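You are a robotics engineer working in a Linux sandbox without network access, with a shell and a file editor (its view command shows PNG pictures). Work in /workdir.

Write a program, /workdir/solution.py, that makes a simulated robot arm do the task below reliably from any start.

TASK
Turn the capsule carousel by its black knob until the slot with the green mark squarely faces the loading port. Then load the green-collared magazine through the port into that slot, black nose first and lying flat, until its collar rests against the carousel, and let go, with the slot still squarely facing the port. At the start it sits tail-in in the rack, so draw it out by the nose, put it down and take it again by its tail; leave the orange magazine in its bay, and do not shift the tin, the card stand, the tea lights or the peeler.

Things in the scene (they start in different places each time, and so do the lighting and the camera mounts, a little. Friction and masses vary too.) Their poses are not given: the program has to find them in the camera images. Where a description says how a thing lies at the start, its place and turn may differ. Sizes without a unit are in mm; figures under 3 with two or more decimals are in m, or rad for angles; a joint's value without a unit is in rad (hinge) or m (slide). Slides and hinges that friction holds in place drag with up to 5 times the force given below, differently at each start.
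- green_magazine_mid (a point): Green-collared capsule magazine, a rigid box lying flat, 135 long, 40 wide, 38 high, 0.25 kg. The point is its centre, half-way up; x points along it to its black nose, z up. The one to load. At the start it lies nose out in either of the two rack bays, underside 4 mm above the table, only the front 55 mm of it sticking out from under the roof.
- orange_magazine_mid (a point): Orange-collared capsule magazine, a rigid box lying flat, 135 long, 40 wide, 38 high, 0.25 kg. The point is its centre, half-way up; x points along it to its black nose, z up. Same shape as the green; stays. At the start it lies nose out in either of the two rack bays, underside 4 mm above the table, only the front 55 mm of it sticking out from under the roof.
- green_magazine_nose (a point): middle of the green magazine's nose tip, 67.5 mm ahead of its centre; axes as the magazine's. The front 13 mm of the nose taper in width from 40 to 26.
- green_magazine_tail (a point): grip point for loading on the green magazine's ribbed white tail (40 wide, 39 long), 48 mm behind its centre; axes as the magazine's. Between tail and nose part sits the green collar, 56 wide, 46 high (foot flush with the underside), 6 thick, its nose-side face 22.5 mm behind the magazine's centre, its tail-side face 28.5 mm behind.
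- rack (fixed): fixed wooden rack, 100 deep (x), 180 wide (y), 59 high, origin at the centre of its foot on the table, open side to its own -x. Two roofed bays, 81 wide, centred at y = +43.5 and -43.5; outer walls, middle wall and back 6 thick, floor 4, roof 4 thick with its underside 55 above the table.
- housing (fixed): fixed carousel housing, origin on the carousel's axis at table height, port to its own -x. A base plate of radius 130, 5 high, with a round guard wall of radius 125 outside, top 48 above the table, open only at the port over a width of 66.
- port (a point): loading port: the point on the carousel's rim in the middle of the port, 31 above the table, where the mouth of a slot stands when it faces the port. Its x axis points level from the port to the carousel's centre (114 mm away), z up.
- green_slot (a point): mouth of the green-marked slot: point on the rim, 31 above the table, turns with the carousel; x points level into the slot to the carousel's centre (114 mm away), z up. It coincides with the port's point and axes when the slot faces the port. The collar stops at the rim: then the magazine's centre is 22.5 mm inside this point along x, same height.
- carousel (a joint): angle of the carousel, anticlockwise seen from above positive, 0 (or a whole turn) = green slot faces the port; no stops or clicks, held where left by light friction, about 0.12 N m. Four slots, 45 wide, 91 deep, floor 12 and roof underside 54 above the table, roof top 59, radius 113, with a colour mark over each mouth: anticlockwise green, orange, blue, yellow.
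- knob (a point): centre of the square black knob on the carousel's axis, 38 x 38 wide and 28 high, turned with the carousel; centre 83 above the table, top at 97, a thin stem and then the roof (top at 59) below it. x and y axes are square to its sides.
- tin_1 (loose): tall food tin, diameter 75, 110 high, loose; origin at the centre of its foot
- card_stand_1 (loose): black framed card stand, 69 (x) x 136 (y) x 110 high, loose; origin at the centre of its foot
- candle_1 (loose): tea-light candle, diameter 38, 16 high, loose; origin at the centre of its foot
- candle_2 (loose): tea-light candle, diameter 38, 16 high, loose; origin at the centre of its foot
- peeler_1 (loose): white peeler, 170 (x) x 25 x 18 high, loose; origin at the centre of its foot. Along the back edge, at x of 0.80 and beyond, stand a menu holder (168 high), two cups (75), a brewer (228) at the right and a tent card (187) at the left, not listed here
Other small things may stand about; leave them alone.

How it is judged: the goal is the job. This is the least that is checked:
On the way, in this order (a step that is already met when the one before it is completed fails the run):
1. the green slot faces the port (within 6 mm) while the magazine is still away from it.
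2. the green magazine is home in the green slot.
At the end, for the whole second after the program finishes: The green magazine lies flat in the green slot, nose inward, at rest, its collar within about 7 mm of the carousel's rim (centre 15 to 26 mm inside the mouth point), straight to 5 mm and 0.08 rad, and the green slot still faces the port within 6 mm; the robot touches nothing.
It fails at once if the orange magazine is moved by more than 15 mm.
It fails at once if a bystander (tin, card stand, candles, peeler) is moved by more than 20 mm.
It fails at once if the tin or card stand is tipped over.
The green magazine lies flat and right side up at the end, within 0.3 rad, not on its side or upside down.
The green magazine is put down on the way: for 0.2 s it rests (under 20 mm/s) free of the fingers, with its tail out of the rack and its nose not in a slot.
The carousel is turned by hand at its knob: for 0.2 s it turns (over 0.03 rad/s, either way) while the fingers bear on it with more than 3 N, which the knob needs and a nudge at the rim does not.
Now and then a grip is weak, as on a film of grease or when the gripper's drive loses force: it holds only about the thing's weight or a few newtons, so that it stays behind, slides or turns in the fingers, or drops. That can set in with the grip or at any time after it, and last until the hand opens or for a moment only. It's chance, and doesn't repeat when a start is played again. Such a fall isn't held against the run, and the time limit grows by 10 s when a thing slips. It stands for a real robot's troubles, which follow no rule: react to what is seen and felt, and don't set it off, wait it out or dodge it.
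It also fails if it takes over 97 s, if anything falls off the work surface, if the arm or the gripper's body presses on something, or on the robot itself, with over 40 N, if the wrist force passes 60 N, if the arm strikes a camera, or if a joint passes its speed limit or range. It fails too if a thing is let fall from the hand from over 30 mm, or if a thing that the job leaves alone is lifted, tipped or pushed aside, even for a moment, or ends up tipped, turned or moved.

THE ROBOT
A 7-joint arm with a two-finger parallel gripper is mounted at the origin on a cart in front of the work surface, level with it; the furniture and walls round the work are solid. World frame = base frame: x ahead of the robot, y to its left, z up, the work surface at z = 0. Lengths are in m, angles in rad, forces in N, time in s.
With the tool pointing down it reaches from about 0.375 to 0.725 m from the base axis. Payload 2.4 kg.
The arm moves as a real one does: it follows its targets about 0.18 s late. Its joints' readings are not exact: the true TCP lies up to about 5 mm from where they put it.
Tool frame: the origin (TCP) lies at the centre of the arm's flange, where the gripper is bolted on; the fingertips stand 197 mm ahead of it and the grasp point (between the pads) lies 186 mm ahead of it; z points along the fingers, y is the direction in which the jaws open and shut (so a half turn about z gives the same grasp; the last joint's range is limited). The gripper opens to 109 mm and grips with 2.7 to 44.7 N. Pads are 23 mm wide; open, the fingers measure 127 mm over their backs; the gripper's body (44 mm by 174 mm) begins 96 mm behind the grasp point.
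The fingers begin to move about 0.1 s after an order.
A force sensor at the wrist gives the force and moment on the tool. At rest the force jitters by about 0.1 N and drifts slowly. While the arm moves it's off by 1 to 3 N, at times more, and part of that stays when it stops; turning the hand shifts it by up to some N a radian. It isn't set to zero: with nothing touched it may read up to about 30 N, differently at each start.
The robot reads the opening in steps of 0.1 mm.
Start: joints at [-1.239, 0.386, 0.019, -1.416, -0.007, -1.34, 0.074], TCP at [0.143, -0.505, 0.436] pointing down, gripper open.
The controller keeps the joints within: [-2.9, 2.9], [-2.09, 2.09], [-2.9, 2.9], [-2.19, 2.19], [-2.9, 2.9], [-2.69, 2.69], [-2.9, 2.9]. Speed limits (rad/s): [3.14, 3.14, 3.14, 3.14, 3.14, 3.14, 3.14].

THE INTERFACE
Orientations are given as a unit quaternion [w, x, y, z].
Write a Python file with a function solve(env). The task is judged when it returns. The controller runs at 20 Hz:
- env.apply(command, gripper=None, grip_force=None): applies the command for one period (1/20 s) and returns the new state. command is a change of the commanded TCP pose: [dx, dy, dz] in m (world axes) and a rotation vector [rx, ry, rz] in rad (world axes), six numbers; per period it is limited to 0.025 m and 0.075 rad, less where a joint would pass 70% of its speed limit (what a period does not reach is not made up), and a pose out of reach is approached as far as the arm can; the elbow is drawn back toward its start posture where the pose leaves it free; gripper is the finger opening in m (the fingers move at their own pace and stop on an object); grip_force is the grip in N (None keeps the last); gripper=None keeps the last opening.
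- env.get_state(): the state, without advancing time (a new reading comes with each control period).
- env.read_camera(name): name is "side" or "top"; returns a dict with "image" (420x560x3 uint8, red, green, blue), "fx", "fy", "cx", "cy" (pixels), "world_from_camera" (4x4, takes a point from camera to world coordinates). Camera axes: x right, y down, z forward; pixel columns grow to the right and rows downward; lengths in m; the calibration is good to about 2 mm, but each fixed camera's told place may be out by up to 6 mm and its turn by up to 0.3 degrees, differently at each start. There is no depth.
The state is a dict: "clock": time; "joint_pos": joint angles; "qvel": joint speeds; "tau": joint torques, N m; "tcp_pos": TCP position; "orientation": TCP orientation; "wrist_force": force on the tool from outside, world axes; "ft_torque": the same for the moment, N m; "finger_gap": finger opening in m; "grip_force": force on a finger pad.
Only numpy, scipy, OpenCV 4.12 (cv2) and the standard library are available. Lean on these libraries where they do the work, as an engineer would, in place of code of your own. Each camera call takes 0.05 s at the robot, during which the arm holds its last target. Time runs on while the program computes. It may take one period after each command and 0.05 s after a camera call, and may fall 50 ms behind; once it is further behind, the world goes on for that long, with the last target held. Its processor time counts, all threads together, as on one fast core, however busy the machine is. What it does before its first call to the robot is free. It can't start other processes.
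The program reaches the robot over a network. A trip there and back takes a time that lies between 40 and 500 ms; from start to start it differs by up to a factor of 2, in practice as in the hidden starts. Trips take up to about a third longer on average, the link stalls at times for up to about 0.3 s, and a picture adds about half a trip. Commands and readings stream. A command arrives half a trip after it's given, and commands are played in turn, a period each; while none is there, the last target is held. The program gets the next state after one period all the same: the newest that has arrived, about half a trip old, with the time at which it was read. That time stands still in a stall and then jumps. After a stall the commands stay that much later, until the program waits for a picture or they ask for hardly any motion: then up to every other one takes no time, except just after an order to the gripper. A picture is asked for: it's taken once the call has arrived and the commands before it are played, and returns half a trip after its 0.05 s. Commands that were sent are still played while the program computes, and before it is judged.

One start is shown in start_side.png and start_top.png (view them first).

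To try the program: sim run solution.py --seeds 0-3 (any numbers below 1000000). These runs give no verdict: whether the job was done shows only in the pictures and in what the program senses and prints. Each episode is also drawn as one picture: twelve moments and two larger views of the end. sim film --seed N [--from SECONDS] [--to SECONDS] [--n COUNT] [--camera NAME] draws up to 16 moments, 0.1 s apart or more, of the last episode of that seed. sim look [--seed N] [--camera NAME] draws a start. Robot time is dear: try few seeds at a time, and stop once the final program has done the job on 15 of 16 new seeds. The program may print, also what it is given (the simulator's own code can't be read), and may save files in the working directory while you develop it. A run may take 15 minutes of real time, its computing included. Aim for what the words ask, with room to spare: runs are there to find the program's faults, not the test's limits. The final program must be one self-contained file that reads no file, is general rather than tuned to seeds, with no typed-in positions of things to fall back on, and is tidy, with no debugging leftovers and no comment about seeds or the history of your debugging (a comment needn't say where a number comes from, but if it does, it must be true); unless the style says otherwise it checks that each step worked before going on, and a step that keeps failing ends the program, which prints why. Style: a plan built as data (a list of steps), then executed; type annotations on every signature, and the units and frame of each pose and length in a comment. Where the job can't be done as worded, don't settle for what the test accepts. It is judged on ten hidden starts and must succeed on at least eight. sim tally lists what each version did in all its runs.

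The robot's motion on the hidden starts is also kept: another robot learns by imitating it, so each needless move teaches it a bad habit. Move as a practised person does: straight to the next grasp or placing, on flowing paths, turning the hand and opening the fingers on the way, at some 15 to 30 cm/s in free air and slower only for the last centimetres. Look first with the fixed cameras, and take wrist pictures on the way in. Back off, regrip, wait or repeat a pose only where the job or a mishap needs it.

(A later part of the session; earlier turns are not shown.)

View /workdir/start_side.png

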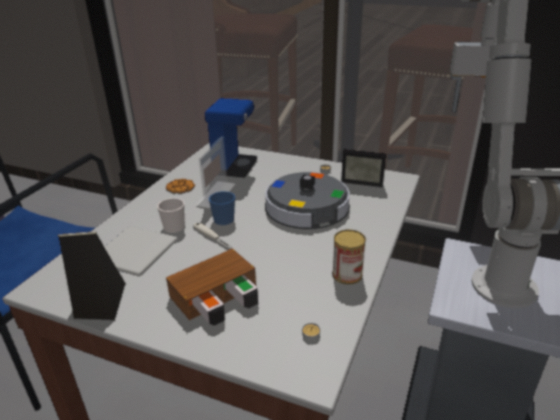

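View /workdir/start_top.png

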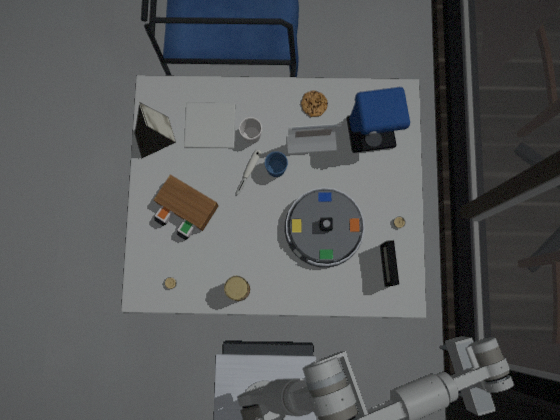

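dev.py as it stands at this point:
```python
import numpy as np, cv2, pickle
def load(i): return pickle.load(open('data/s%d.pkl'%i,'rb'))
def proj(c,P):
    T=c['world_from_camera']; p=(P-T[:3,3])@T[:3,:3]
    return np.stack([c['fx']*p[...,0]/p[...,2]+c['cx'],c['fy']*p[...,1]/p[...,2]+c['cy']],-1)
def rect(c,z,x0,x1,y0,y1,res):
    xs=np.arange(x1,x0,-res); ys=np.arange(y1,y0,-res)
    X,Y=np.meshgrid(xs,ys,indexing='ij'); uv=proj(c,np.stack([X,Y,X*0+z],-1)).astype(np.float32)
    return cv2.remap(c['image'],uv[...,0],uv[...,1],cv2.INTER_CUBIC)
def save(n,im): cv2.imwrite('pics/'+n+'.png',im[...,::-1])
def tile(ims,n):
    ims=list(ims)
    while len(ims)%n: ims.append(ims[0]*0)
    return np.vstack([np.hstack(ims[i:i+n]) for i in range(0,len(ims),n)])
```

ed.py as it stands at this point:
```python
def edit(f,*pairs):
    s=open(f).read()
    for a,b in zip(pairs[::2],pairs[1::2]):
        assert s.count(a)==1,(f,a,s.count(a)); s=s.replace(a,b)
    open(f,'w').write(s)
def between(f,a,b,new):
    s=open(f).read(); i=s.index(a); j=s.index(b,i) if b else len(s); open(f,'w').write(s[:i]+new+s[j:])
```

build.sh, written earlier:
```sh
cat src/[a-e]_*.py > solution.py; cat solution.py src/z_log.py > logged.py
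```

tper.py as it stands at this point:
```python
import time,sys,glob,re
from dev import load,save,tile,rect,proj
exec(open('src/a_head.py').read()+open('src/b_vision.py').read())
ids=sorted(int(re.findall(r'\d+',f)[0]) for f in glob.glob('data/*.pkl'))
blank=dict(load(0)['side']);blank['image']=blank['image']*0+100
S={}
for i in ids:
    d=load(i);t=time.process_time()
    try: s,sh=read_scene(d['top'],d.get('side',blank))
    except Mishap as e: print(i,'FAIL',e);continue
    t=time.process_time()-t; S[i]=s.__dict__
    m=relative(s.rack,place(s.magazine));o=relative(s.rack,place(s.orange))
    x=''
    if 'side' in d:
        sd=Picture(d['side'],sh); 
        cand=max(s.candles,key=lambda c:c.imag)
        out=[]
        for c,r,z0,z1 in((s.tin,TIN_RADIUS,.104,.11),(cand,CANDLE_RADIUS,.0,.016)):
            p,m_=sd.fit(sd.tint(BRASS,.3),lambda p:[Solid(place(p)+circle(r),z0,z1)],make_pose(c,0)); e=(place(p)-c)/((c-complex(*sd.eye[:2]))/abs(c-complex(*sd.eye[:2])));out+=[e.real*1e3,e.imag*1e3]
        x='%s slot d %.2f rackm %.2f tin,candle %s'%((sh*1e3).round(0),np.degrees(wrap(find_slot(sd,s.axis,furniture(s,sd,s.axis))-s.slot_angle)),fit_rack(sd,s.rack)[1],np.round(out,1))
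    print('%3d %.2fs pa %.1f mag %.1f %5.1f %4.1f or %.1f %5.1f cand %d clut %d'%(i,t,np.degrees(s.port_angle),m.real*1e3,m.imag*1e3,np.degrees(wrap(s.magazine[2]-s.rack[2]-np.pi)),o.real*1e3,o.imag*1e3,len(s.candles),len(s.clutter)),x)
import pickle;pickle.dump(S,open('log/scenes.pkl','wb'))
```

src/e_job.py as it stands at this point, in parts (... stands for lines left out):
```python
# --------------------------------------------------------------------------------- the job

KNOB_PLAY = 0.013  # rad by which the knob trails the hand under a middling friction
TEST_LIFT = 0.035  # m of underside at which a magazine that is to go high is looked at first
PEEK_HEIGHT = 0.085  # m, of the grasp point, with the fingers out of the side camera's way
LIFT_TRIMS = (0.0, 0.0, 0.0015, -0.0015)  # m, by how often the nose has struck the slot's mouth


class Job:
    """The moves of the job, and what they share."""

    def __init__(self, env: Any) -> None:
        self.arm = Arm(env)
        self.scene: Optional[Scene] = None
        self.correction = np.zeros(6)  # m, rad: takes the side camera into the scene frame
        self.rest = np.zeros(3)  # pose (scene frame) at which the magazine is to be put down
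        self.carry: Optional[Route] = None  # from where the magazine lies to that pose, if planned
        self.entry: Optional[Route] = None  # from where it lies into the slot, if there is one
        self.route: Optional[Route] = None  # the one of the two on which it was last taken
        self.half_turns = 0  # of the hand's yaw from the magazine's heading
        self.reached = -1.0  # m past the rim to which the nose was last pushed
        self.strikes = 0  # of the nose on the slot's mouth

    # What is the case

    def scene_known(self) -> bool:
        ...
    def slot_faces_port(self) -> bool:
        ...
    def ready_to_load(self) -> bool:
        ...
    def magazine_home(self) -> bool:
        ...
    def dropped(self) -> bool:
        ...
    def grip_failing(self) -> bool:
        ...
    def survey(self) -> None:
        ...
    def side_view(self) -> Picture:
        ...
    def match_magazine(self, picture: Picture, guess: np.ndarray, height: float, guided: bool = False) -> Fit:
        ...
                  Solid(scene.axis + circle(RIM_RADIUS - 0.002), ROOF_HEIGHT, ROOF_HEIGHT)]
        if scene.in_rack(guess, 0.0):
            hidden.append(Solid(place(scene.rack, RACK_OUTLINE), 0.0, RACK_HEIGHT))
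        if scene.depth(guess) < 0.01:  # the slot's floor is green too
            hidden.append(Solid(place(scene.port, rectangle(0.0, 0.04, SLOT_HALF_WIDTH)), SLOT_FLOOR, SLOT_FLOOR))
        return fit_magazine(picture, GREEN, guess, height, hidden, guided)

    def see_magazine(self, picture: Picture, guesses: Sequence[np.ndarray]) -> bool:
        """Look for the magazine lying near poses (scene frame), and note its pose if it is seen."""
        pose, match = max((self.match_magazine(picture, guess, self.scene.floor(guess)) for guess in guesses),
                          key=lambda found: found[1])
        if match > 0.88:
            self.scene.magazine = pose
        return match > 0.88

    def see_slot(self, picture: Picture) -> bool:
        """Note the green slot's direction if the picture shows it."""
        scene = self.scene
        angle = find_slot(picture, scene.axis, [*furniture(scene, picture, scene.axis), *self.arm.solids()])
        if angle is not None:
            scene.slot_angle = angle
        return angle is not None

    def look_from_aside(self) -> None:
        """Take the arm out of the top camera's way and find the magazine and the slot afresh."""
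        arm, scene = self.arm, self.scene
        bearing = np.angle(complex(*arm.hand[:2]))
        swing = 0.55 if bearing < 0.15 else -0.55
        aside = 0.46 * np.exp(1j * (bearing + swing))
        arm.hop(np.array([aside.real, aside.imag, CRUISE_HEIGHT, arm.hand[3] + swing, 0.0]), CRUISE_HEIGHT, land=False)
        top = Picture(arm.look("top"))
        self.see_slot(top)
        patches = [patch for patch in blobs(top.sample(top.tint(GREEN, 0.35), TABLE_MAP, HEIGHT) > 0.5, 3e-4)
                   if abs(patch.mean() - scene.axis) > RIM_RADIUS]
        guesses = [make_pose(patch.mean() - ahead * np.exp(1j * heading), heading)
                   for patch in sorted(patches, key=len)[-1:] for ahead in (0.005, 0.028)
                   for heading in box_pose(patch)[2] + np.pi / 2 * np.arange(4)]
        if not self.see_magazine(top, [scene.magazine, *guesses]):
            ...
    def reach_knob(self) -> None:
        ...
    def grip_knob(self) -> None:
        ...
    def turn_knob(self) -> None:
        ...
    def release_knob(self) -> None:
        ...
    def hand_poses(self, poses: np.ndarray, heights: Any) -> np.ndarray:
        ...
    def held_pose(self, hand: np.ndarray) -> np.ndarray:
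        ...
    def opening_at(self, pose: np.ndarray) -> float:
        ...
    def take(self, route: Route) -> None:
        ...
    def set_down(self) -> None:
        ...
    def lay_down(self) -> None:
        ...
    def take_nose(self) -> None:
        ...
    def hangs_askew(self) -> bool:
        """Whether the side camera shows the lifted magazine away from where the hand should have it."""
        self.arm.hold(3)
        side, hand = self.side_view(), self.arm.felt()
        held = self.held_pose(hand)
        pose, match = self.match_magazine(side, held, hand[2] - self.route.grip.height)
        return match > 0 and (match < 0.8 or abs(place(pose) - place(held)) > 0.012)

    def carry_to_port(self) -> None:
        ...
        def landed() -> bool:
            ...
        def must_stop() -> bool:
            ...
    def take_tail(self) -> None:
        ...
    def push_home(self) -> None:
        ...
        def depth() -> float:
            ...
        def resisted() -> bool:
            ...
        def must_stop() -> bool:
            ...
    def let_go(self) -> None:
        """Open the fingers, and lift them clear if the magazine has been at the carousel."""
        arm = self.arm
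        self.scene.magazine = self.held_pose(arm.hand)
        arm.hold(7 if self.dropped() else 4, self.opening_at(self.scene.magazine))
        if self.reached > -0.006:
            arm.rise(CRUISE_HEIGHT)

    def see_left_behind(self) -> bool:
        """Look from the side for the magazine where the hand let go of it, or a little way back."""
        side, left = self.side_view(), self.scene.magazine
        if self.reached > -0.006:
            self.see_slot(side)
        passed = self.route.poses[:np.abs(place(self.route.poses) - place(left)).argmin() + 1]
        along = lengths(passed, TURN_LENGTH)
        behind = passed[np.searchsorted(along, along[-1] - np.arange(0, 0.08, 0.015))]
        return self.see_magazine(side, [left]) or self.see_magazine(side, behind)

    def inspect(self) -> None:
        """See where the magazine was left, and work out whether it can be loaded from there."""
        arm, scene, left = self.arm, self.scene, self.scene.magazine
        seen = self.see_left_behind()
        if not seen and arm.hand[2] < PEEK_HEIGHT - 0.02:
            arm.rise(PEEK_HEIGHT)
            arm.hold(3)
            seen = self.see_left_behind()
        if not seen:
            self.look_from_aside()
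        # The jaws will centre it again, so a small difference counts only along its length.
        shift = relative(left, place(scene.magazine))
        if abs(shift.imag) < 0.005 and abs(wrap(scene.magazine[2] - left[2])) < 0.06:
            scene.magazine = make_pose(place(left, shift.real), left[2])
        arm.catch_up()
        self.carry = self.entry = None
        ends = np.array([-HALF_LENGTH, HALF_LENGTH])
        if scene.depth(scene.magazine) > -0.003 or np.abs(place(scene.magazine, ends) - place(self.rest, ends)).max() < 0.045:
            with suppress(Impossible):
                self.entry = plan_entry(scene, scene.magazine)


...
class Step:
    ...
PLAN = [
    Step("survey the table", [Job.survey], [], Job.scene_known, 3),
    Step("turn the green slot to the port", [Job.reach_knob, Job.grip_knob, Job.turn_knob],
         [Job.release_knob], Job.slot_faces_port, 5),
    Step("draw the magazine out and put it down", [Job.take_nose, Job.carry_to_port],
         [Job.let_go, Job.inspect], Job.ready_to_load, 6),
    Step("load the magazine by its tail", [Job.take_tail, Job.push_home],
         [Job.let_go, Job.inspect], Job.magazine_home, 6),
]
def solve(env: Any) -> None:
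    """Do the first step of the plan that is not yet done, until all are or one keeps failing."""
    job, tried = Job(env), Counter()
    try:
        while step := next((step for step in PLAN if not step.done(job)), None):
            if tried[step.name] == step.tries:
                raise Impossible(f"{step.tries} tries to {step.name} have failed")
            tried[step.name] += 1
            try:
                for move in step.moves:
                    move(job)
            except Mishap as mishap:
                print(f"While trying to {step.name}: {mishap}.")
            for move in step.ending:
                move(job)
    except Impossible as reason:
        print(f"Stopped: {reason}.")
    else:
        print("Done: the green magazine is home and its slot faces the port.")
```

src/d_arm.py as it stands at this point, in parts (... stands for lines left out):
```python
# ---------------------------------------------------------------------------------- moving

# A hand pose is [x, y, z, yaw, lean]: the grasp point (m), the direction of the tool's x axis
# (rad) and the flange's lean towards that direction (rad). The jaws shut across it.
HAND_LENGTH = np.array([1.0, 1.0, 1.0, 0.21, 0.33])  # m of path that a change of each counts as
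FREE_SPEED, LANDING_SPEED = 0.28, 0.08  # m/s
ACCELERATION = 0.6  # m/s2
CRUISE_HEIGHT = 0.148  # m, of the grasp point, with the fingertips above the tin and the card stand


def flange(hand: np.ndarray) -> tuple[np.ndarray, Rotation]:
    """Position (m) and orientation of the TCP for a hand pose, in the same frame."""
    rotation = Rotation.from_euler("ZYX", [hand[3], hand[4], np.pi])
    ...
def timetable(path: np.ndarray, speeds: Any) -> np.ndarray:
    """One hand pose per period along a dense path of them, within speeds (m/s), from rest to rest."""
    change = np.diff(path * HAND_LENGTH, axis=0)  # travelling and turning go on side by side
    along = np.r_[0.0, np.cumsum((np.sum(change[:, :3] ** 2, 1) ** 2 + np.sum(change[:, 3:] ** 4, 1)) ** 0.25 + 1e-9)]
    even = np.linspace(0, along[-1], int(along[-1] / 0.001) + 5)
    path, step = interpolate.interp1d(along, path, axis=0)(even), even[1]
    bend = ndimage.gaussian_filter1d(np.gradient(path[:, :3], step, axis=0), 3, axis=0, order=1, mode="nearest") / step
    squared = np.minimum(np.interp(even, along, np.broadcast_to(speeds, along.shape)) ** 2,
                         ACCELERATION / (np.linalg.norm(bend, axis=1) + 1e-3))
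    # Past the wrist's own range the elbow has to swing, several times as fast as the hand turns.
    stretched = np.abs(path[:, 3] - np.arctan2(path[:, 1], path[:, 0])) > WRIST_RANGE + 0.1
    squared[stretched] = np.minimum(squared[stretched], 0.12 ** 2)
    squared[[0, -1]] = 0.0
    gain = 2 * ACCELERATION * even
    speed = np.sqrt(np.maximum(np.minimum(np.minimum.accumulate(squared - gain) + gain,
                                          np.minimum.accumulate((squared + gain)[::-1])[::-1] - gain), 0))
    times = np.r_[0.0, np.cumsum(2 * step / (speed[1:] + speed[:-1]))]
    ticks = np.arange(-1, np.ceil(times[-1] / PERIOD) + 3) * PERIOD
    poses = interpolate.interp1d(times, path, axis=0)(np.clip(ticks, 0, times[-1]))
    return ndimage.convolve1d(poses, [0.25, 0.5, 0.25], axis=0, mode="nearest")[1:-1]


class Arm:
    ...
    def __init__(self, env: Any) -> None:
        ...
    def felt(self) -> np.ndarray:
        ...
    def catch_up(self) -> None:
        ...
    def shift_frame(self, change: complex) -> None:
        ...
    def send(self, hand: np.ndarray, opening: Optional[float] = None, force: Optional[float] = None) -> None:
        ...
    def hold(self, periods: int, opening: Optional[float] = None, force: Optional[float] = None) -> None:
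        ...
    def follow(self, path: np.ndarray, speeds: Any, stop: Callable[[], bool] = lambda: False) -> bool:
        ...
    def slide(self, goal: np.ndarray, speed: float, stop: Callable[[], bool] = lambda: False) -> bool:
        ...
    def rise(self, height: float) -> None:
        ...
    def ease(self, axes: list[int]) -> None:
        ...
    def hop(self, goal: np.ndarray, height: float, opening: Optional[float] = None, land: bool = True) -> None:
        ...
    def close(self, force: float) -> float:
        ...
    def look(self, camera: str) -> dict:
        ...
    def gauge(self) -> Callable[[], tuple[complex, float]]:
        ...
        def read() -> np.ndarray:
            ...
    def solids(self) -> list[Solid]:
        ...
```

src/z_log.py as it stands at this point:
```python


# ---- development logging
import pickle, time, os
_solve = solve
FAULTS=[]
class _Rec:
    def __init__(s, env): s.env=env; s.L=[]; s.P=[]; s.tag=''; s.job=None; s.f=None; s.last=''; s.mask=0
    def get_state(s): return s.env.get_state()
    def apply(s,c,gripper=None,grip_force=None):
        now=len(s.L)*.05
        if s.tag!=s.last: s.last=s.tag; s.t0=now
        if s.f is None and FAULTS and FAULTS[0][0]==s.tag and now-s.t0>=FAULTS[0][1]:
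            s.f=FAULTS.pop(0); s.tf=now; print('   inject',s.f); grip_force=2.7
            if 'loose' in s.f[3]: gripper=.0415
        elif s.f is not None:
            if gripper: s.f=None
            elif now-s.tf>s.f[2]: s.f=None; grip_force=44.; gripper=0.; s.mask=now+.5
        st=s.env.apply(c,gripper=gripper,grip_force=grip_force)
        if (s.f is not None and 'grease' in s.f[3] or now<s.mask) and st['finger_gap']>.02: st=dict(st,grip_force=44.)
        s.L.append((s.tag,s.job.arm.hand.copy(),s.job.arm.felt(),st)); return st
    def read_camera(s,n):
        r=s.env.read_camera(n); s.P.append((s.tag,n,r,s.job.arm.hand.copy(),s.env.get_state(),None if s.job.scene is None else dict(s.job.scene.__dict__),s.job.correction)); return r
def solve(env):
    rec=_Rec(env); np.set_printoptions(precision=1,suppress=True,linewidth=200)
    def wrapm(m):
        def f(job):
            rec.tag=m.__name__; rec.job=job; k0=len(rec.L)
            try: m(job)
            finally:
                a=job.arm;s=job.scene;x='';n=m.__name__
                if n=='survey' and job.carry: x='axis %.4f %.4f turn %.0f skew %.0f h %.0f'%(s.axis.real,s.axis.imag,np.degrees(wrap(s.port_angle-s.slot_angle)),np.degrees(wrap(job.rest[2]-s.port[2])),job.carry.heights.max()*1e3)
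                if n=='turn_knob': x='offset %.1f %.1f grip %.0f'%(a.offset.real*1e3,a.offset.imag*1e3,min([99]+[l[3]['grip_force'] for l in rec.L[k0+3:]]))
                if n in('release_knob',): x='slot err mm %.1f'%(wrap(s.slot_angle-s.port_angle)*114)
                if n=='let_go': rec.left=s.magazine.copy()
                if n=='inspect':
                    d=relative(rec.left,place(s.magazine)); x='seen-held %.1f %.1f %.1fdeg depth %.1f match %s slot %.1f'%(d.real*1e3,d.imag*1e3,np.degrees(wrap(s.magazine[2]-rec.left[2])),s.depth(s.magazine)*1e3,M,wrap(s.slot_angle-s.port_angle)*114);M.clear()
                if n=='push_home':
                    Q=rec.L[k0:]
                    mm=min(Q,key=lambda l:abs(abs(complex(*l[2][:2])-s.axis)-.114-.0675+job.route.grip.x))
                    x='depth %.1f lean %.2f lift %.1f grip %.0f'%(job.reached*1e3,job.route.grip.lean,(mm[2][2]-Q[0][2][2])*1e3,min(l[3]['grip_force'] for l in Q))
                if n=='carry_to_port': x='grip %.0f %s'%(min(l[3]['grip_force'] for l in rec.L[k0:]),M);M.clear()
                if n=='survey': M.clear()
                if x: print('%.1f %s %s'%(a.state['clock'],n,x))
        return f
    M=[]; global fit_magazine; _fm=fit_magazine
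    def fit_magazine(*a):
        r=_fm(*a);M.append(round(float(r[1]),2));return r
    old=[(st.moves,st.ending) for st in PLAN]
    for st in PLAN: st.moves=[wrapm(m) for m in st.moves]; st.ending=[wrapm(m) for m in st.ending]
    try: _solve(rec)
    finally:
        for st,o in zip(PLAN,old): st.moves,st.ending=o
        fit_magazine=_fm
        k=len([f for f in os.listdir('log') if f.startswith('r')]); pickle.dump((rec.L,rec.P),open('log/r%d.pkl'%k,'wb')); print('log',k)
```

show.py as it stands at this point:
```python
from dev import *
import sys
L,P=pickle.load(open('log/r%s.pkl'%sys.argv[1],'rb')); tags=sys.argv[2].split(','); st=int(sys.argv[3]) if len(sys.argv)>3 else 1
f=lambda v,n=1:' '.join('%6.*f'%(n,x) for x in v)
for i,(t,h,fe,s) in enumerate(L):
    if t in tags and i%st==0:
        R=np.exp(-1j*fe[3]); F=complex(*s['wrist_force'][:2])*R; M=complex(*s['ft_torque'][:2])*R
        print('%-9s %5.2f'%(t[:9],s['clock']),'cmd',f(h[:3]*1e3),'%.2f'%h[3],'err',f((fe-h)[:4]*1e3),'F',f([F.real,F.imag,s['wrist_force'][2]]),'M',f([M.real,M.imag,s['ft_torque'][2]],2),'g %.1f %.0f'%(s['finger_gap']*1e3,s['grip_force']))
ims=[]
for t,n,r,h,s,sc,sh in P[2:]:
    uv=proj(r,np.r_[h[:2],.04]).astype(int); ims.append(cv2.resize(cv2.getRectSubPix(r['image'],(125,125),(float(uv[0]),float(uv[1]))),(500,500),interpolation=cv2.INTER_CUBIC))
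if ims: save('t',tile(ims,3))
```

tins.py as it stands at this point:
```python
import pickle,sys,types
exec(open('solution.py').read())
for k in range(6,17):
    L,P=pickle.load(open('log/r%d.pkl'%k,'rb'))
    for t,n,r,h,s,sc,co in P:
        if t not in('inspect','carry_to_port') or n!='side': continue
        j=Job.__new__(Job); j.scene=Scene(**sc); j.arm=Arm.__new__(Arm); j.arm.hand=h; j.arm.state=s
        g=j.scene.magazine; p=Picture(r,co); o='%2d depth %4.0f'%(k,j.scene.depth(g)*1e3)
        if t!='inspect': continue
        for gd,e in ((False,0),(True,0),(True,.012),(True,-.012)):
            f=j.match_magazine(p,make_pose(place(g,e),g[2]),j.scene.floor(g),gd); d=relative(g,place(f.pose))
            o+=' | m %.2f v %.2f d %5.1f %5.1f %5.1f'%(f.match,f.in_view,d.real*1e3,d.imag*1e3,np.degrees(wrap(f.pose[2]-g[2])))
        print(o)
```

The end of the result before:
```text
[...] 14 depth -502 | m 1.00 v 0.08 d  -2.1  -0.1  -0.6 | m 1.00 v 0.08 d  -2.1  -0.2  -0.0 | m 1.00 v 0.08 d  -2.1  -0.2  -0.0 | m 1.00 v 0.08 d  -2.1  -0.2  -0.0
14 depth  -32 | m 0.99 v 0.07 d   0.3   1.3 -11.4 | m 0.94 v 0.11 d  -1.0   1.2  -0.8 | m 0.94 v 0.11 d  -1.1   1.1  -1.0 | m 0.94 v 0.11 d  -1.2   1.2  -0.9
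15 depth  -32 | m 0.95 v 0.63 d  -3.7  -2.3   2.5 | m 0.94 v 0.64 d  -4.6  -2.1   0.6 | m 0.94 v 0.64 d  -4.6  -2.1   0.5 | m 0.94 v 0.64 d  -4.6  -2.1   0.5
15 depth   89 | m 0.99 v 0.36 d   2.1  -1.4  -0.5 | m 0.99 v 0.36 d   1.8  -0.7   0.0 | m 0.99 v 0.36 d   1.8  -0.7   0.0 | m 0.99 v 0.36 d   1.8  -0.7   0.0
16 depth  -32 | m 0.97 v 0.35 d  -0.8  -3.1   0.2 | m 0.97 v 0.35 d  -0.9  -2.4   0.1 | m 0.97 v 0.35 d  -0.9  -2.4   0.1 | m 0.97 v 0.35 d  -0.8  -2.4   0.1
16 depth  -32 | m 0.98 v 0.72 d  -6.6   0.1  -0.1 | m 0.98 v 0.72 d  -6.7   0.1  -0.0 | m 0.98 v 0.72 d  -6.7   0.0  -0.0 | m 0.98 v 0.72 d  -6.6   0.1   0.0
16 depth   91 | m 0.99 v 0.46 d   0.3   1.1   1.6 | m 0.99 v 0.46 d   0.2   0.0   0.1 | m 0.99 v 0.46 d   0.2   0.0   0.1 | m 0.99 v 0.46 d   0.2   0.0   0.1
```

```bash
cd /workdir && export OMP_NUM_THREADS=1; cat tper.py | head -30; cat > tvis.py <<'E'
import pickle,sys
from dev import load
exec(open('solution.py').read())
S=pickle.load(open('log/scenes.pkl','rb'))
def share(j,p,g,h):
    box=[]
    def fit(image,model,guess,hidden,guided):
        return Picture.fit(p,np.ones_like(image)*.5,model,guess,hidden,guided)
    old=optimize.least_squares
    class R: x=np.zeros(3);cost=0
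    optimize.least_squares=lambda *a,**k:R
    p.fit=fit; f=j.match_magazine(p,g,h); del p.fit; optimize.least_squares=old
    return f.in_view
rows=[]
for i in S:
    d=load(i); s,co=read_scene(d['top'],d['side'])
    try: rest=choose_rest(s); carry=plan_carry(s,rest)
    except Impossible: continue
    j=Job.__new__(Job); j.scene=s; j.arm=Arm.__new__(Arm); j.arm.state={'finger_gap':.064}; j.half_turns=0; j.route=carry
    p=Picture(d['side'],co); v=[]
    for z in (0,.06):
        j.arm.hand=j.hand_poses(rest,z); v.append(share(j,p,rest,0.))
    j.route=plan_entry(s,rest); home=s.at_port(HOME_DEPTH); j.arm.hand=j.hand_poses(home,.12); v.append(share(j,p,home,.012))
    j.route=carry; j.arm.hand=j.hand_poses(s.magazine,.06)
    f=j.match_magazine(p,s.magazine,RACK_FLOOR); e=relative(s.magazine,place(f.pose,NOSE_GRIP))-NOSE_GRIP
    rows.append([i,*v,f.match,f.in_view,e.real*1e3,e.imag*1e3,np.degrees(wrap(f.pose[2]-s.magazine[2]))])
R=np.array(rows); np.set_printoptions(precision=2,suppress=True,linewidth=200)
print(R[np.argsort(R[:,1])[:22],:4]); print(R[np.argsort(R[:,3])[:8],:4]); print(np.percentile(R[:,4:],[0,5,25,50,75,95,100],axis=0))
E
python tvis.py
```

```text
import time,sys,glob,re
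from dev import load,save,tile,rect,proj
exec(open('src/a_head.py').read()+open('src/b_vision.py').read())
ids=sorted(int(re.findall(r'\d+',f)[0]) for f in glob.glob('data/*.pkl'))
blank=dict(load(0)['side']);blank['image']=blank['image']*0+100
S={}
for i in ids:
    d=load(i);t=time.process_time()
    try: s,sh=read_scene(d['top'],d.get('side',blank))
    except Mishap as e: print(i,'FAIL',e);continue
    t=time.process_time()-t; S[i]=s.__dict__
    m=relative(s.rack,place(s.magazine));o=relative(s.rack,place(s.orange))
    x=''
    if 'side' in d:
        sd=Picture(d['side'],sh); 
        cand=max(s.candles,key=lambda c:c.imag)
        out=[]
        for c,r,z0,z1 in((s.tin,TIN_RADIUS,.104,.11),(cand,CANDLE_RADIUS,.0,.016)):
            p,m_=sd.fit(sd.tint(BRASS,.3),lambda p:[Solid(place(p)+circle(r),z0,z1)],make_pose(c,0)); e=(place(p)-c)/((c-complex(*sd.eye[:2]))/abs(c-complex(*sd.eye[:2])));out+=[e.real*1e3,e.imag*1e3]
        x='%s slot d %.2f rackm %.2f tin,candle %s'%((sh*1e3).round(0),np.degrees(wrap(find_slot(sd,s.axis,furniture(s,sd,s.axis))-s.slot_angle)),fit_rack(sd,s.rack)[1],np.round(out,1))
    print('%3d %.2fs pa %.1f mag %.1f %5.1f %4.1f or %.1f %5.1f cand %d clut %d'%(i,t,np.degrees(s.port_angle),m.real*1e3,m.imag*1e3,np.degrees(wrap(s.magazine[2]-s.rack[2]-np.pi)),o.real*1e3,o.imag*1e3,len(s.candles),len(s.clutter)),x)
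import pickle;pickle.dump(S,open('log/scenes.pkl','wb'))
Traceback (most recent call last):
  File "/workdir/tvis.py", line 16, in <module>
    d=load(i); s,co=read_scene(d['top'],d['side'])
                                        ~^^^^^^^^
KeyError: 'side'
```

```bash
cd /workdir && export OMP_NUM_THREADS=1; sed -i 's/^for i in S:/for i in [k for k in S if "side" in load(k)]:/' tvis.py; python tvis.py
```

```text
[[ 1.    0.05  0.05  0.5 ]
 [ 8.    0.16  0.33  0.49]
 [ 2.    0.17  0.43  0.48]
 [14.    0.67  1.    0.5 ]
 [10.    0.73  0.99  0.5 ]
 [13.    0.74  0.78  0.51]
 [ 6.    0.87  1.    0.51]
 [11.    0.88  0.92  0.52]
 [ 5.    0.9   1.    0.51]
 [ 9.    0.91  1.    0.52]
 [15.    0.92  1.    0.51]
 [ 7.    0.92  1.    0.52]
 [ 0.    0.94  1.    0.52]
 [ 4.    0.94  1.    0.52]
 [12.    0.97  1.    0.5 ]]
[[ 2.    0.17  0.43  0.48]
 [ 8.    0.16  0.33  0.49]
 [14.    0.67  1.    0.5 ]
 [ 1.    0.05  0.05  0.5 ]
 [10.    0.73  0.99  0.5 ]
 [12.    0.97  1.    0.5 ]
 [ 5.    0.9   1.    0.51]
 [ 6.    0.87  1.    0.51]]
[[  0.     0.   -12.15  -1.51  -0.53]
 [  0.     0.    -4.15  -1.01  -0.19]
 [  0.     0.    -0.    -0.13   0.  ]
 [  0.     0.    -0.    -0.     0.  ]
 [  0.98   0.06   0.     0.     0.  ]
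 [  0.99   0.1    0.59   0.29   3.89]
 [  0.99   0.13   1.29   0.96   4.39]]
```

```bash
cd /workdir && export OMP_NUM_THREADS=1; sed -i 's/hand_poses(s.magazine,.06)/hand_poses(s.magazine,.10)/; s/for z in (0,.06)/for z in (0,.10)/; s/^R=np.array(rows);.*/R=np.array(rows); np.set_printoptions(precision=2,suppress=True,linewidth=200); print(R)/; $d' tvis.py; python tvis.py
```

```text
[[ 0.    0.94  1.    0.52  0.99  0.29  0.61 -0.58  0.54]
 [ 1.    0.05  0.05  0.5   0.99  0.18  0.17 -2.37  2.97]
 [ 2.    0.17  0.43  0.48  0.99  0.36 -0.06  1.11  0.55]
 [ 4.    0.94  1.    0.52  0.    0.    0.    0.    0.  ]
 [ 5.    0.9   1.    0.51  0.99  0.09  1.29 -0.42 -0.53]
 [ 6.    0.87  1.    0.51  0.99  0.4   0.4  -0.48  0.7 ]
 [ 7.    0.92  1.    0.52  0.99  0.28 -0.16 -1.48 -1.28]
 [ 8.    0.16  0.33  0.49  0.99  0.15 -0.4  -0.32 -0.68]
 [ 9.    0.91  1.    0.52  0.94  0.09 -1.63 -0.99  6.32]
 [10.    0.73  0.99  0.5   0.98  0.11  0.42 -1.29  2.39]
 [11.    0.88  0.92  0.52  0.98  0.33  0.19 -0.13 -0.5 ]
 [12.    0.97  1.    0.5   0.99  0.28  0.57 -0.72  4.25]
 [13.    0.74  0.78  0.51  0.98  0.39  1.43 -0.64  1.2 ]
 [14.    0.67  1.    0.5   0.    0.   -0.    0.    0.  ]
 [15.    0.92  1.    0.51  0.99  0.16 -0.2  -0.45  2.04]]
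```

```bash
cd /workdir && export OMP_NUM_THREADS=1; python - <<'E'
from ed import *
between('src/e_job.py','    def see_magazine(self','    def see_slot','''    def see_magazine(self, picture: Picture, guesses: Sequence[np.ndarray]) -> bool:
        """Look for the magazine lying near poses (scene frame), and note its pose if it is plainly seen.

        In the rack it is enough to see the nose; elsewhere a sliver would give a false pose.
        """
        scene = self.scene
        fit = max((self.match_magazine(picture, guess, scene.floor(guess), scene.floor(guess) == RACK_FLOOR)
                   for guess in guesses), key=lambda fit: fit.match)
        seen = fit.match > 0.88 and (fit.in_view > 0.3 or scene.floor(fit.pose) == RACK_FLOOR)
        if seen:
            scene.magazine = fit.pose
        return seen

    def see_slide(self, picture: Picture) -> bool:
        """Look for the magazine in line with the jaws that let it go, and note how far it had slid."""
        scene, left = self.scene, self.scene.magazine
        for back in (0.0, 0.022):
            fit = self.match_magazine(picture, make_pose(place(left, -back), left[2]), scene.floor(left), True)
            if fit.match > 0.8:
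                scene.magazine = make_pose(place(left, relative(left, place(fit.pose)).real), left[2])
                return True
            if fit.in_view < 0.15 and not self.mishap:  # out of sight, but felt all the way
                return True
        return False

''')
between('src/e_job.py','    def see_left_behind','        self.carry = self.entry = None','''    def see_left_behind(self) -> bool:
        """Look from the side for the magazine where the hand let go of it, or a little way back."""
        side, left = self.side_view(), self.scene.magazine
        if self.reached > -0.006:
            self.see_slot(side)
        passed = self.route.poses[:np.abs(place(self.route.poses) - place(left)).argmin() + 1]
        along = lengths(passed, TURN_LENGTH)
        behind = passed[np.searchsorted(along, along[-1] - np.arange(0, 0.08, 0.015))]
        return (self.held_to_the_end and self.see_slide(side)) or self.see_magazine(side, behind)

    def inspect(self) -> None:
        """See where the magazine was left, and work out whether it can be loaded from there."""
        arm, scene = self.arm, self.scene
        seen = self.see_left_behind()
        if not seen and arm.hand[2] < CRUISE_HEIGHT:
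            arm.rise(CRUISE_HEIGHT)
            seen = self.see_left_behind()
        if not seen:
            self.look_from_aside()
        arm.catch_up()
''')
edit('src/e_job.py',"PEEK_HEIGHT = 0.085  # m, of the grasp point, with the fingers out of the side camera's way\n","",
"        self.strikes = 0  # of the nose on the slot's mouth\n","""        self.strikes = 0  # of the nose on the slot's mouth
        self.held_to_the_end = False  # it still sat square between the pads when they last opened
        self.mishap: Optional[Mishap] = None  # in the step under way
""",
"""        pose, match = self.match_magazine(side, held, hand[2] - self.route.grip.height)
        return match > 0 and (match < 0.8 or abs(place(pose) - place(held)) > 0.012)""",
"""        fit = self.match_magazine(side, held, hand[2] - self.route.grip.height)
        return fit.in_view > 0.15 and (fit.match < 0.8 or abs(place(fit.pose) - place(held)) > 0.012)""",
"""        self.scene.magazine = self.held_pose(arm.hand)
""","""        self.scene.magazine = self.held_pose(arm.hand)
        self.held_to_the_end = abs(arm.state["finger_gap"] - 2 * HALF_WIDTH) < 0.003
""",
"""            try:
                for move in step.moves:
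                    move(job)
            except Mishap as mishap:
""","""            job.mishap = None
            try:
                for move in step.moves:
                    move(job)
            except Mishap as mishap:
                job.mishap = mishap
""")
edit('src/d_arm.py',"""    stretched = np.abs(path[:, 3] - np.arctan2(path[:, 1], path[:, 0])) > WRIST_RANGE + 0.1
    squared[stretched] = np.minimum(squared[stretched], 0.12 ** 2)
""","""    turn = path[:, 3] - np.arctan2(path[:, 1], path[:, 0])
    strain = (np.abs(turn) > WRIST_RANGE + 0.1) * np.abs(np.gradient(turn, step))
    squared = np.minimum(squared, (STRETCHED_RATE / (strain + 1e-3)) ** 2)
""","ACCELERATION = 0.6","STRETCHED_RATE = 0.57  # rad/s, of the hand's turn past the wrist's own range\nACCELERATION = 0.6")
edit('src/z_log.py',"M.append(round(float(r[1]),2))","M.append('%.2f/%.2f'%(r.match,r.in_view))")
E
sh build.sh; sim run logged.py --seeds 1,149,187,175 | grep -v drawn
```

```text
seed 1: ran (31.64 s, 0.34 s of it while the program computed)
  peaks (forces smoothed over 0.04 s; joint_speed as a share of its limit): {'wrist_N': 15.99, 'joint_speed': 0.43}
  printed:
    0.3 survey axis 0.6457 -0.1151 turn -128 skew 0 h 128
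    7.1 turn_knob offset 3.6 -8.4 grip 44
    7.5 release_knob slot err mm 1.4
    19.5 carry_to_port grip 43 ['0.00/0.00']
    19.9 inspect seen-held -2.0 0.0 0.0deg depth -34.0 match ['0.92/0.11'] slot 1.4
    22.6 push_home depth -34.9 lean 0.00 lift 3.6 grip 8
    While trying to load the magazine by its tail: the magazine slipped in the fingers.
    24.3 inspect seen-held 0.7 -0.0 0.0deg depth -32.8 match ['0.00/0.00', '0.00/0.00', '0.00/0.00', '0.00/0.00', '0.00/0.00', '0.00/0.00', '0.00/0.00', '0.00/0.00', '0.96/0.41'] slot 1.4
    28.9 push_home depth 92.4 lean 0.00 lift 13.6 grip 44
    30.3 inspect seen-held -0.8 0.0 0.0deg depth 91.7 match ['0.99/0.46'] slot 1.5
    Done: the green magazine is home and its slot faces the port.
    log 20
seed 149: ran (27.78 s, 0.42 s of it while the program computed)
  peaks (forces smoothed over 0.04 s; joint_speed as a share of its limit): {'wrist_N': 11.23, 'joint_speed': 0.42}
  printed:
    0.3 survey axis 0.5858 -0.0702 turn -166 skew 24 h 128
    7.7 turn_knob offset 4.1 1.1 grip 44
    8.2 release_knob slot err mm -0.2
    18.6 carry_to_port grip 44 ['0.94/0.22']
    18.9 inspect seen-held -2.7 0.0 0.0deg depth -33.3 match ['0.84/0.13'] slot -0.2
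    25.1 push_home depth 89.4 lean 0.22 lift 14.1 grip 44
    26.4 inspect seen-held -0.4 0.0 0.0deg depth 89.1 match ['0.96/0.50'] slot 0.3
    Done: the green magazine is home and its slot faces the port.
    log 19
seed 187: ran (26.18 s, 0.38 s of it while the program computed)
  peaks (forces smoothed over 0.04 s; joint_speed as a share of its limit): {'wrist_N': 12.04, 'joint_speed': 0.38}
  printed:
    0.3 survey axis 0.5874 -0.1101 turn 89 skew 28 h 8
    6.4 turn_knob offset -9.4 -3.0 grip 44
    6.8 release_knob slot err mm 1.1
    16.4 carry_to_port grip 44 []
    16.8 inspect seen-held -5.0 0.0 0.0deg depth -33.7 match ['0.97/0.18'] slot 1.1
    23.5 push_home depth 88.7 lean 0.11 lift 13.9 grip 44
    24.9 inspect seen-held 1.2 0.0 0.0deg depth 89.9 match ['0.99/0.50'] slot 0.4
    Done: the green magazine is home and its slot faces the port.
    log 17
seed 175: ran (26.17 s, 0.33 s of it while the program computed)
  peaks (forces smoothed over 0.04 s; joint_speed as a share of its limit): {'wrist_N': 10.98, 'joint_speed': 0.4}
  printed:
    0.3 survey axis 0.6499 -0.1635 turn -75 skew 0 h 77
    6.2 turn_knob offset 1.4 6.0 grip 44
    6.6 release_knob slot err mm -0.1
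    18.1 carry_to_port grip 44 ['0.98/0.21']
    18.5 inspect seen-held 0.1 -0.0 0.0deg depth -31.9 match ['0.97/0.92'] slot -0.1
    23.5 push_home depth 93.0 lean 0.00 lift 14.2 grip 44
    24.8 inspect seen-held -4.1 -0.0 0.0deg depth 89.0 match ['0.99/0.55'] slot -0.8
    Done: the green magazine is home and its slot faces the port.
    log 18
4 run
```

```bash
cd /workdir && export OMP_NUM_THREADS=1; cat > tmom.py <<'E'
from dev import *
import sys
from scipy.spatial.transform import Rotation
W=1500;rows=[]
for tag in ('carry_to_port','push_home'):
  im=np.full((700,W,3),255,np.uint8); c=0
  for y in (0,.05,.1,.15): cv2.line(im,(0,int(500-y*2500)),(W,int(500-y*2500)),(200,200,200),1)
  for k in sys.argv[1:]:
    L,P=pickle.load(open('log/r%s.pkl'%k,'rb'))
    My=np.array([Rotation.from_quat(l[3]['orientation'],scalar_first=True).inv().apply(l[3]['ft_torque'])[1] for l in L])
    for i in [i for i,l in enumerate(L) if l[0]==tag and L[i-1][0]!=tag]:
        j=i
        while j<len(L) and L[j][0]==tag: j+=1
        a=i
        while L[a][3]['finger_gap']<.047: a-=1
        m=My[i:j]-np.median(My[a-5:a+1])
        if tag=='push_home': m=m[:30]
        m=np.array([np.median(m[max(0,n-4):n+1]) for n in range(len(m))])
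        hd=L[i][1][3]; sg=np.sign(np.median(m[10:])) if len(m)>11 else 1
        col=[int(x) for x in cv2.cvtColor(np.uint8([[[c*23%180,255,200]]]),cv2.COLOR_HSV2RGB)[0,0]]; c+=1
        pts=np.c_[np.arange(len(m))*(7 if tag[0]=='c' else 40),500-m*sg*2500].astype(np.int32)
        cv2.polylines(im,[pts],False,col,2); cv2.putText(im,k,tuple(np.clip(pts[-1],15,[W-30,690]).tolist()),0,.7,col,2)
  rows.append(im)
save('t',np.vstack(rows))
E
python tmom.py 6 8 9 10 11 12 13 14 15 16 17 18 19 20
```

View /workdir/pics/t.png

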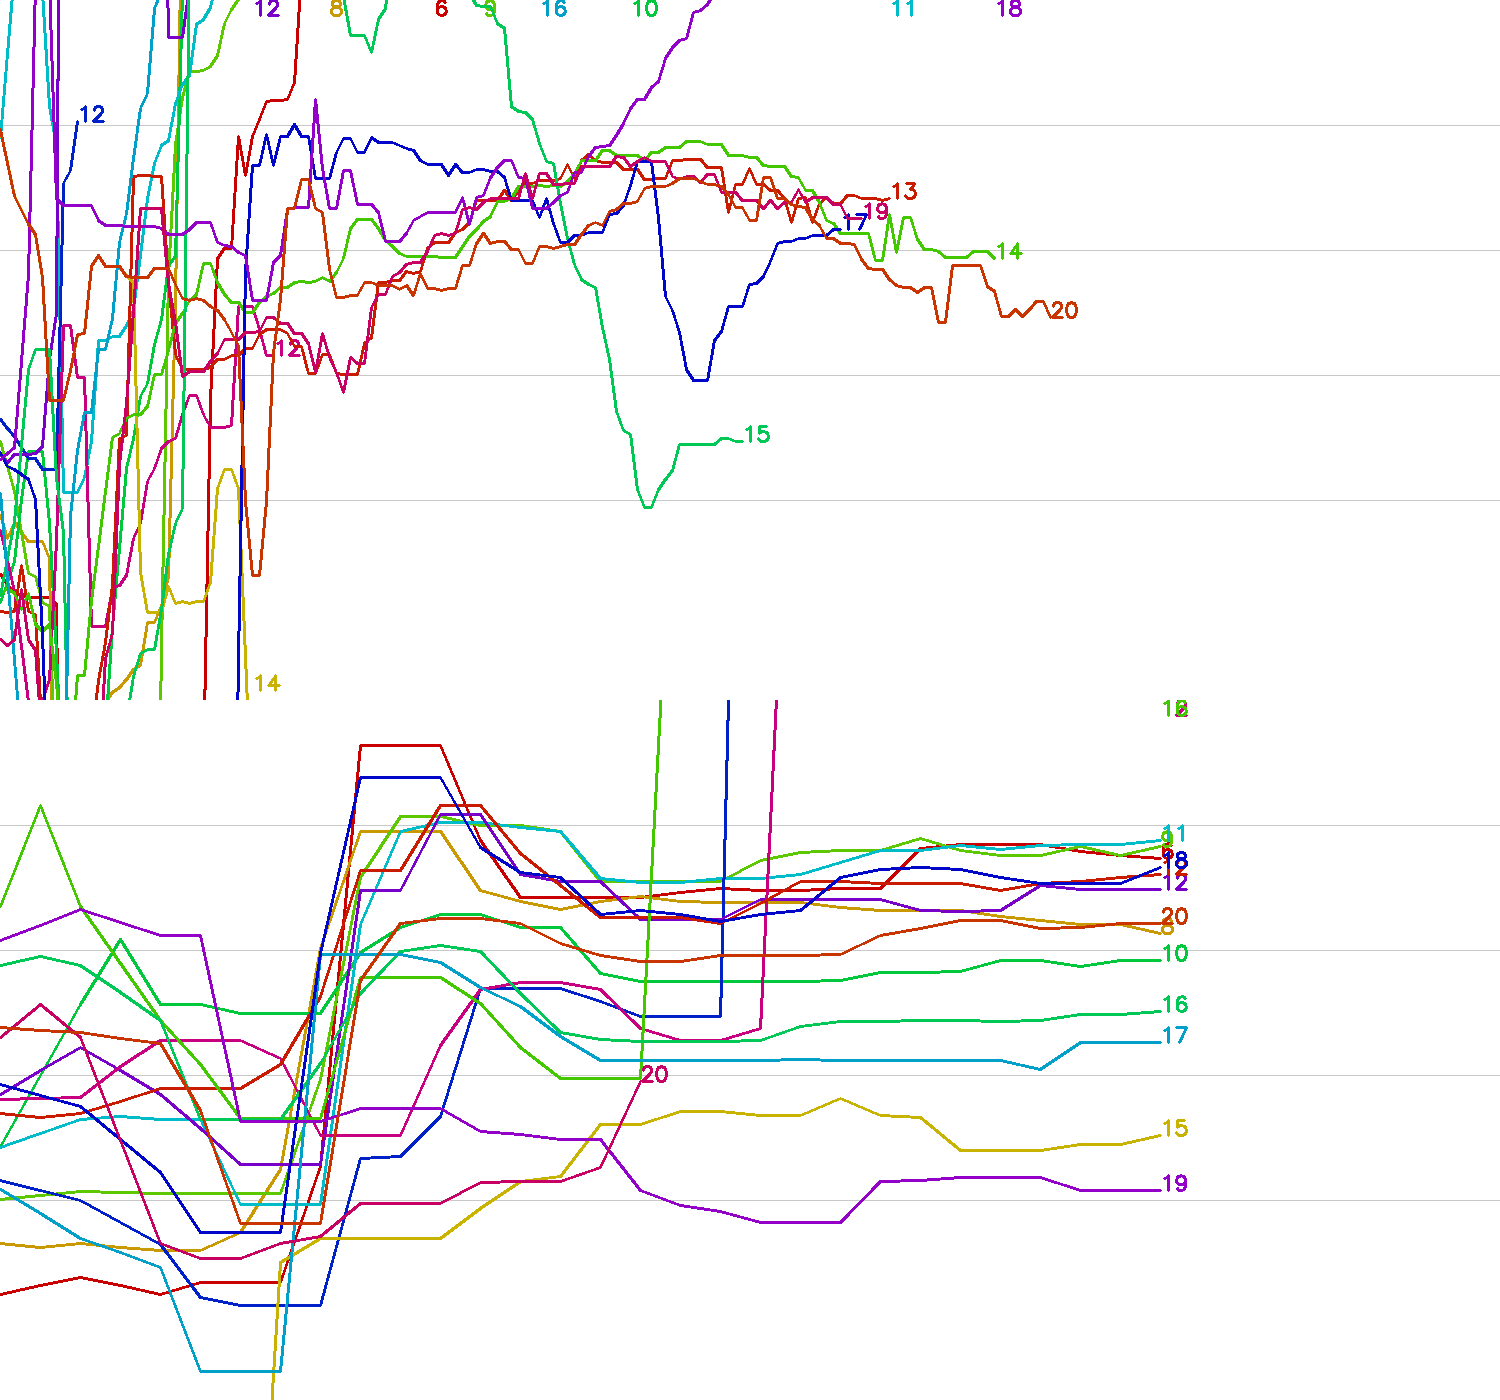

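```bash
cd /workdir && export OMP_NUM_THREADS=1; cat > thang.py <<'E'
import pickle,sys
from dev import load,save,tile,proj
exec(open('solution.py').read())
ims=[]
for k in range(6,40):
    try: L,P=pickle.load(open('log/r%d.pkl'%k,'rb'))
    except OSError: break
    for t,n,r,h,s,sc,co in P:
        if t!='carry_to_port': continue
        j=Job.__new__(Job); j.scene=Scene(**sc); j.arm=Arm.__new__(Arm); j.arm.hand=h; j.arm.state=s
        l=min(L,key=lambda l:abs(l[3]['clock']-s['clock'])); off=l[2][:3]-(l[3]['tcp_pos']+Rotation.from_quat(l[3]['orientation'],scalar_first=True).apply([0,0,TOOL_LENGTH]))
        j.arm.offset=-complex(*off[:2]); f=j.arm.felt()
        j.route=Route(BY_NOSE[0 if abs(h[4])<.01 else 1],0,0,0); j.half_turns=0 if abs(wrap(h[3]-j.scene.magazine[2]))<1.6 else 1
        g=j.held_pose(f); p=Picture(r,co); z=f[2]-j.route.grip.height
        ft=j.match_magazine(p,g,z); d=relative(g,place(ft.pose))
        print(k,'z %.0f m %.2f v %.2f d %.1f %.1f %.1f'%(z*1e3,ft.match,ft.in_view,d.real*1e3,d.imag*1e3,np.degrees(wrap(ft.pose[2]-g[2]))))
        uv=p.pixels(np.array([place(g)]),z+.02)[0]; im=cv2.resize(cv2.getRectSubPix(r['image'],(125,125),(float(uv[0]),float(uv[1]))),(500,500),interpolation=cv2.INTER_CUBIC)
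        for so in j.arm.solids()+[Solid(place(g,COLLAR_OUTLINE),z,z+COLLAR_HEIGHT)]: cv2.polylines(im,[((p.silhouette(so)-uv+62.5)*4).astype(np.int32)],True,(255,0,255),1)
        cv2.putText(im,str(k),(5,20),0,.7,(255,0,0),2); ims.append(im)
save('t',tile(ims,4))
E
python thang.py
```

View /workdir/pics/t.png

```text
11 z 37 m 0.96 v 0.88 d -10.8 0.0 -0.3
13 z 36 m 0.93 v 0.20 d -0.7 -6.1 -2.9
14 z 37 m 1.00 v 0.35 d 3.1 -1.9 -0.6
15 z 36 m 0.95 v 0.67 d -4.4 -6.3 2.4
18 z 37 m 0.98 v 0.21 d 2.3 -3.2 -6.3
19 z 36 m 0.94 v 0.22 d -1.2 -5.6 -2.2
20 z 38 m 0.00 v 0.00 d 0.0 -0.0 0.0
```

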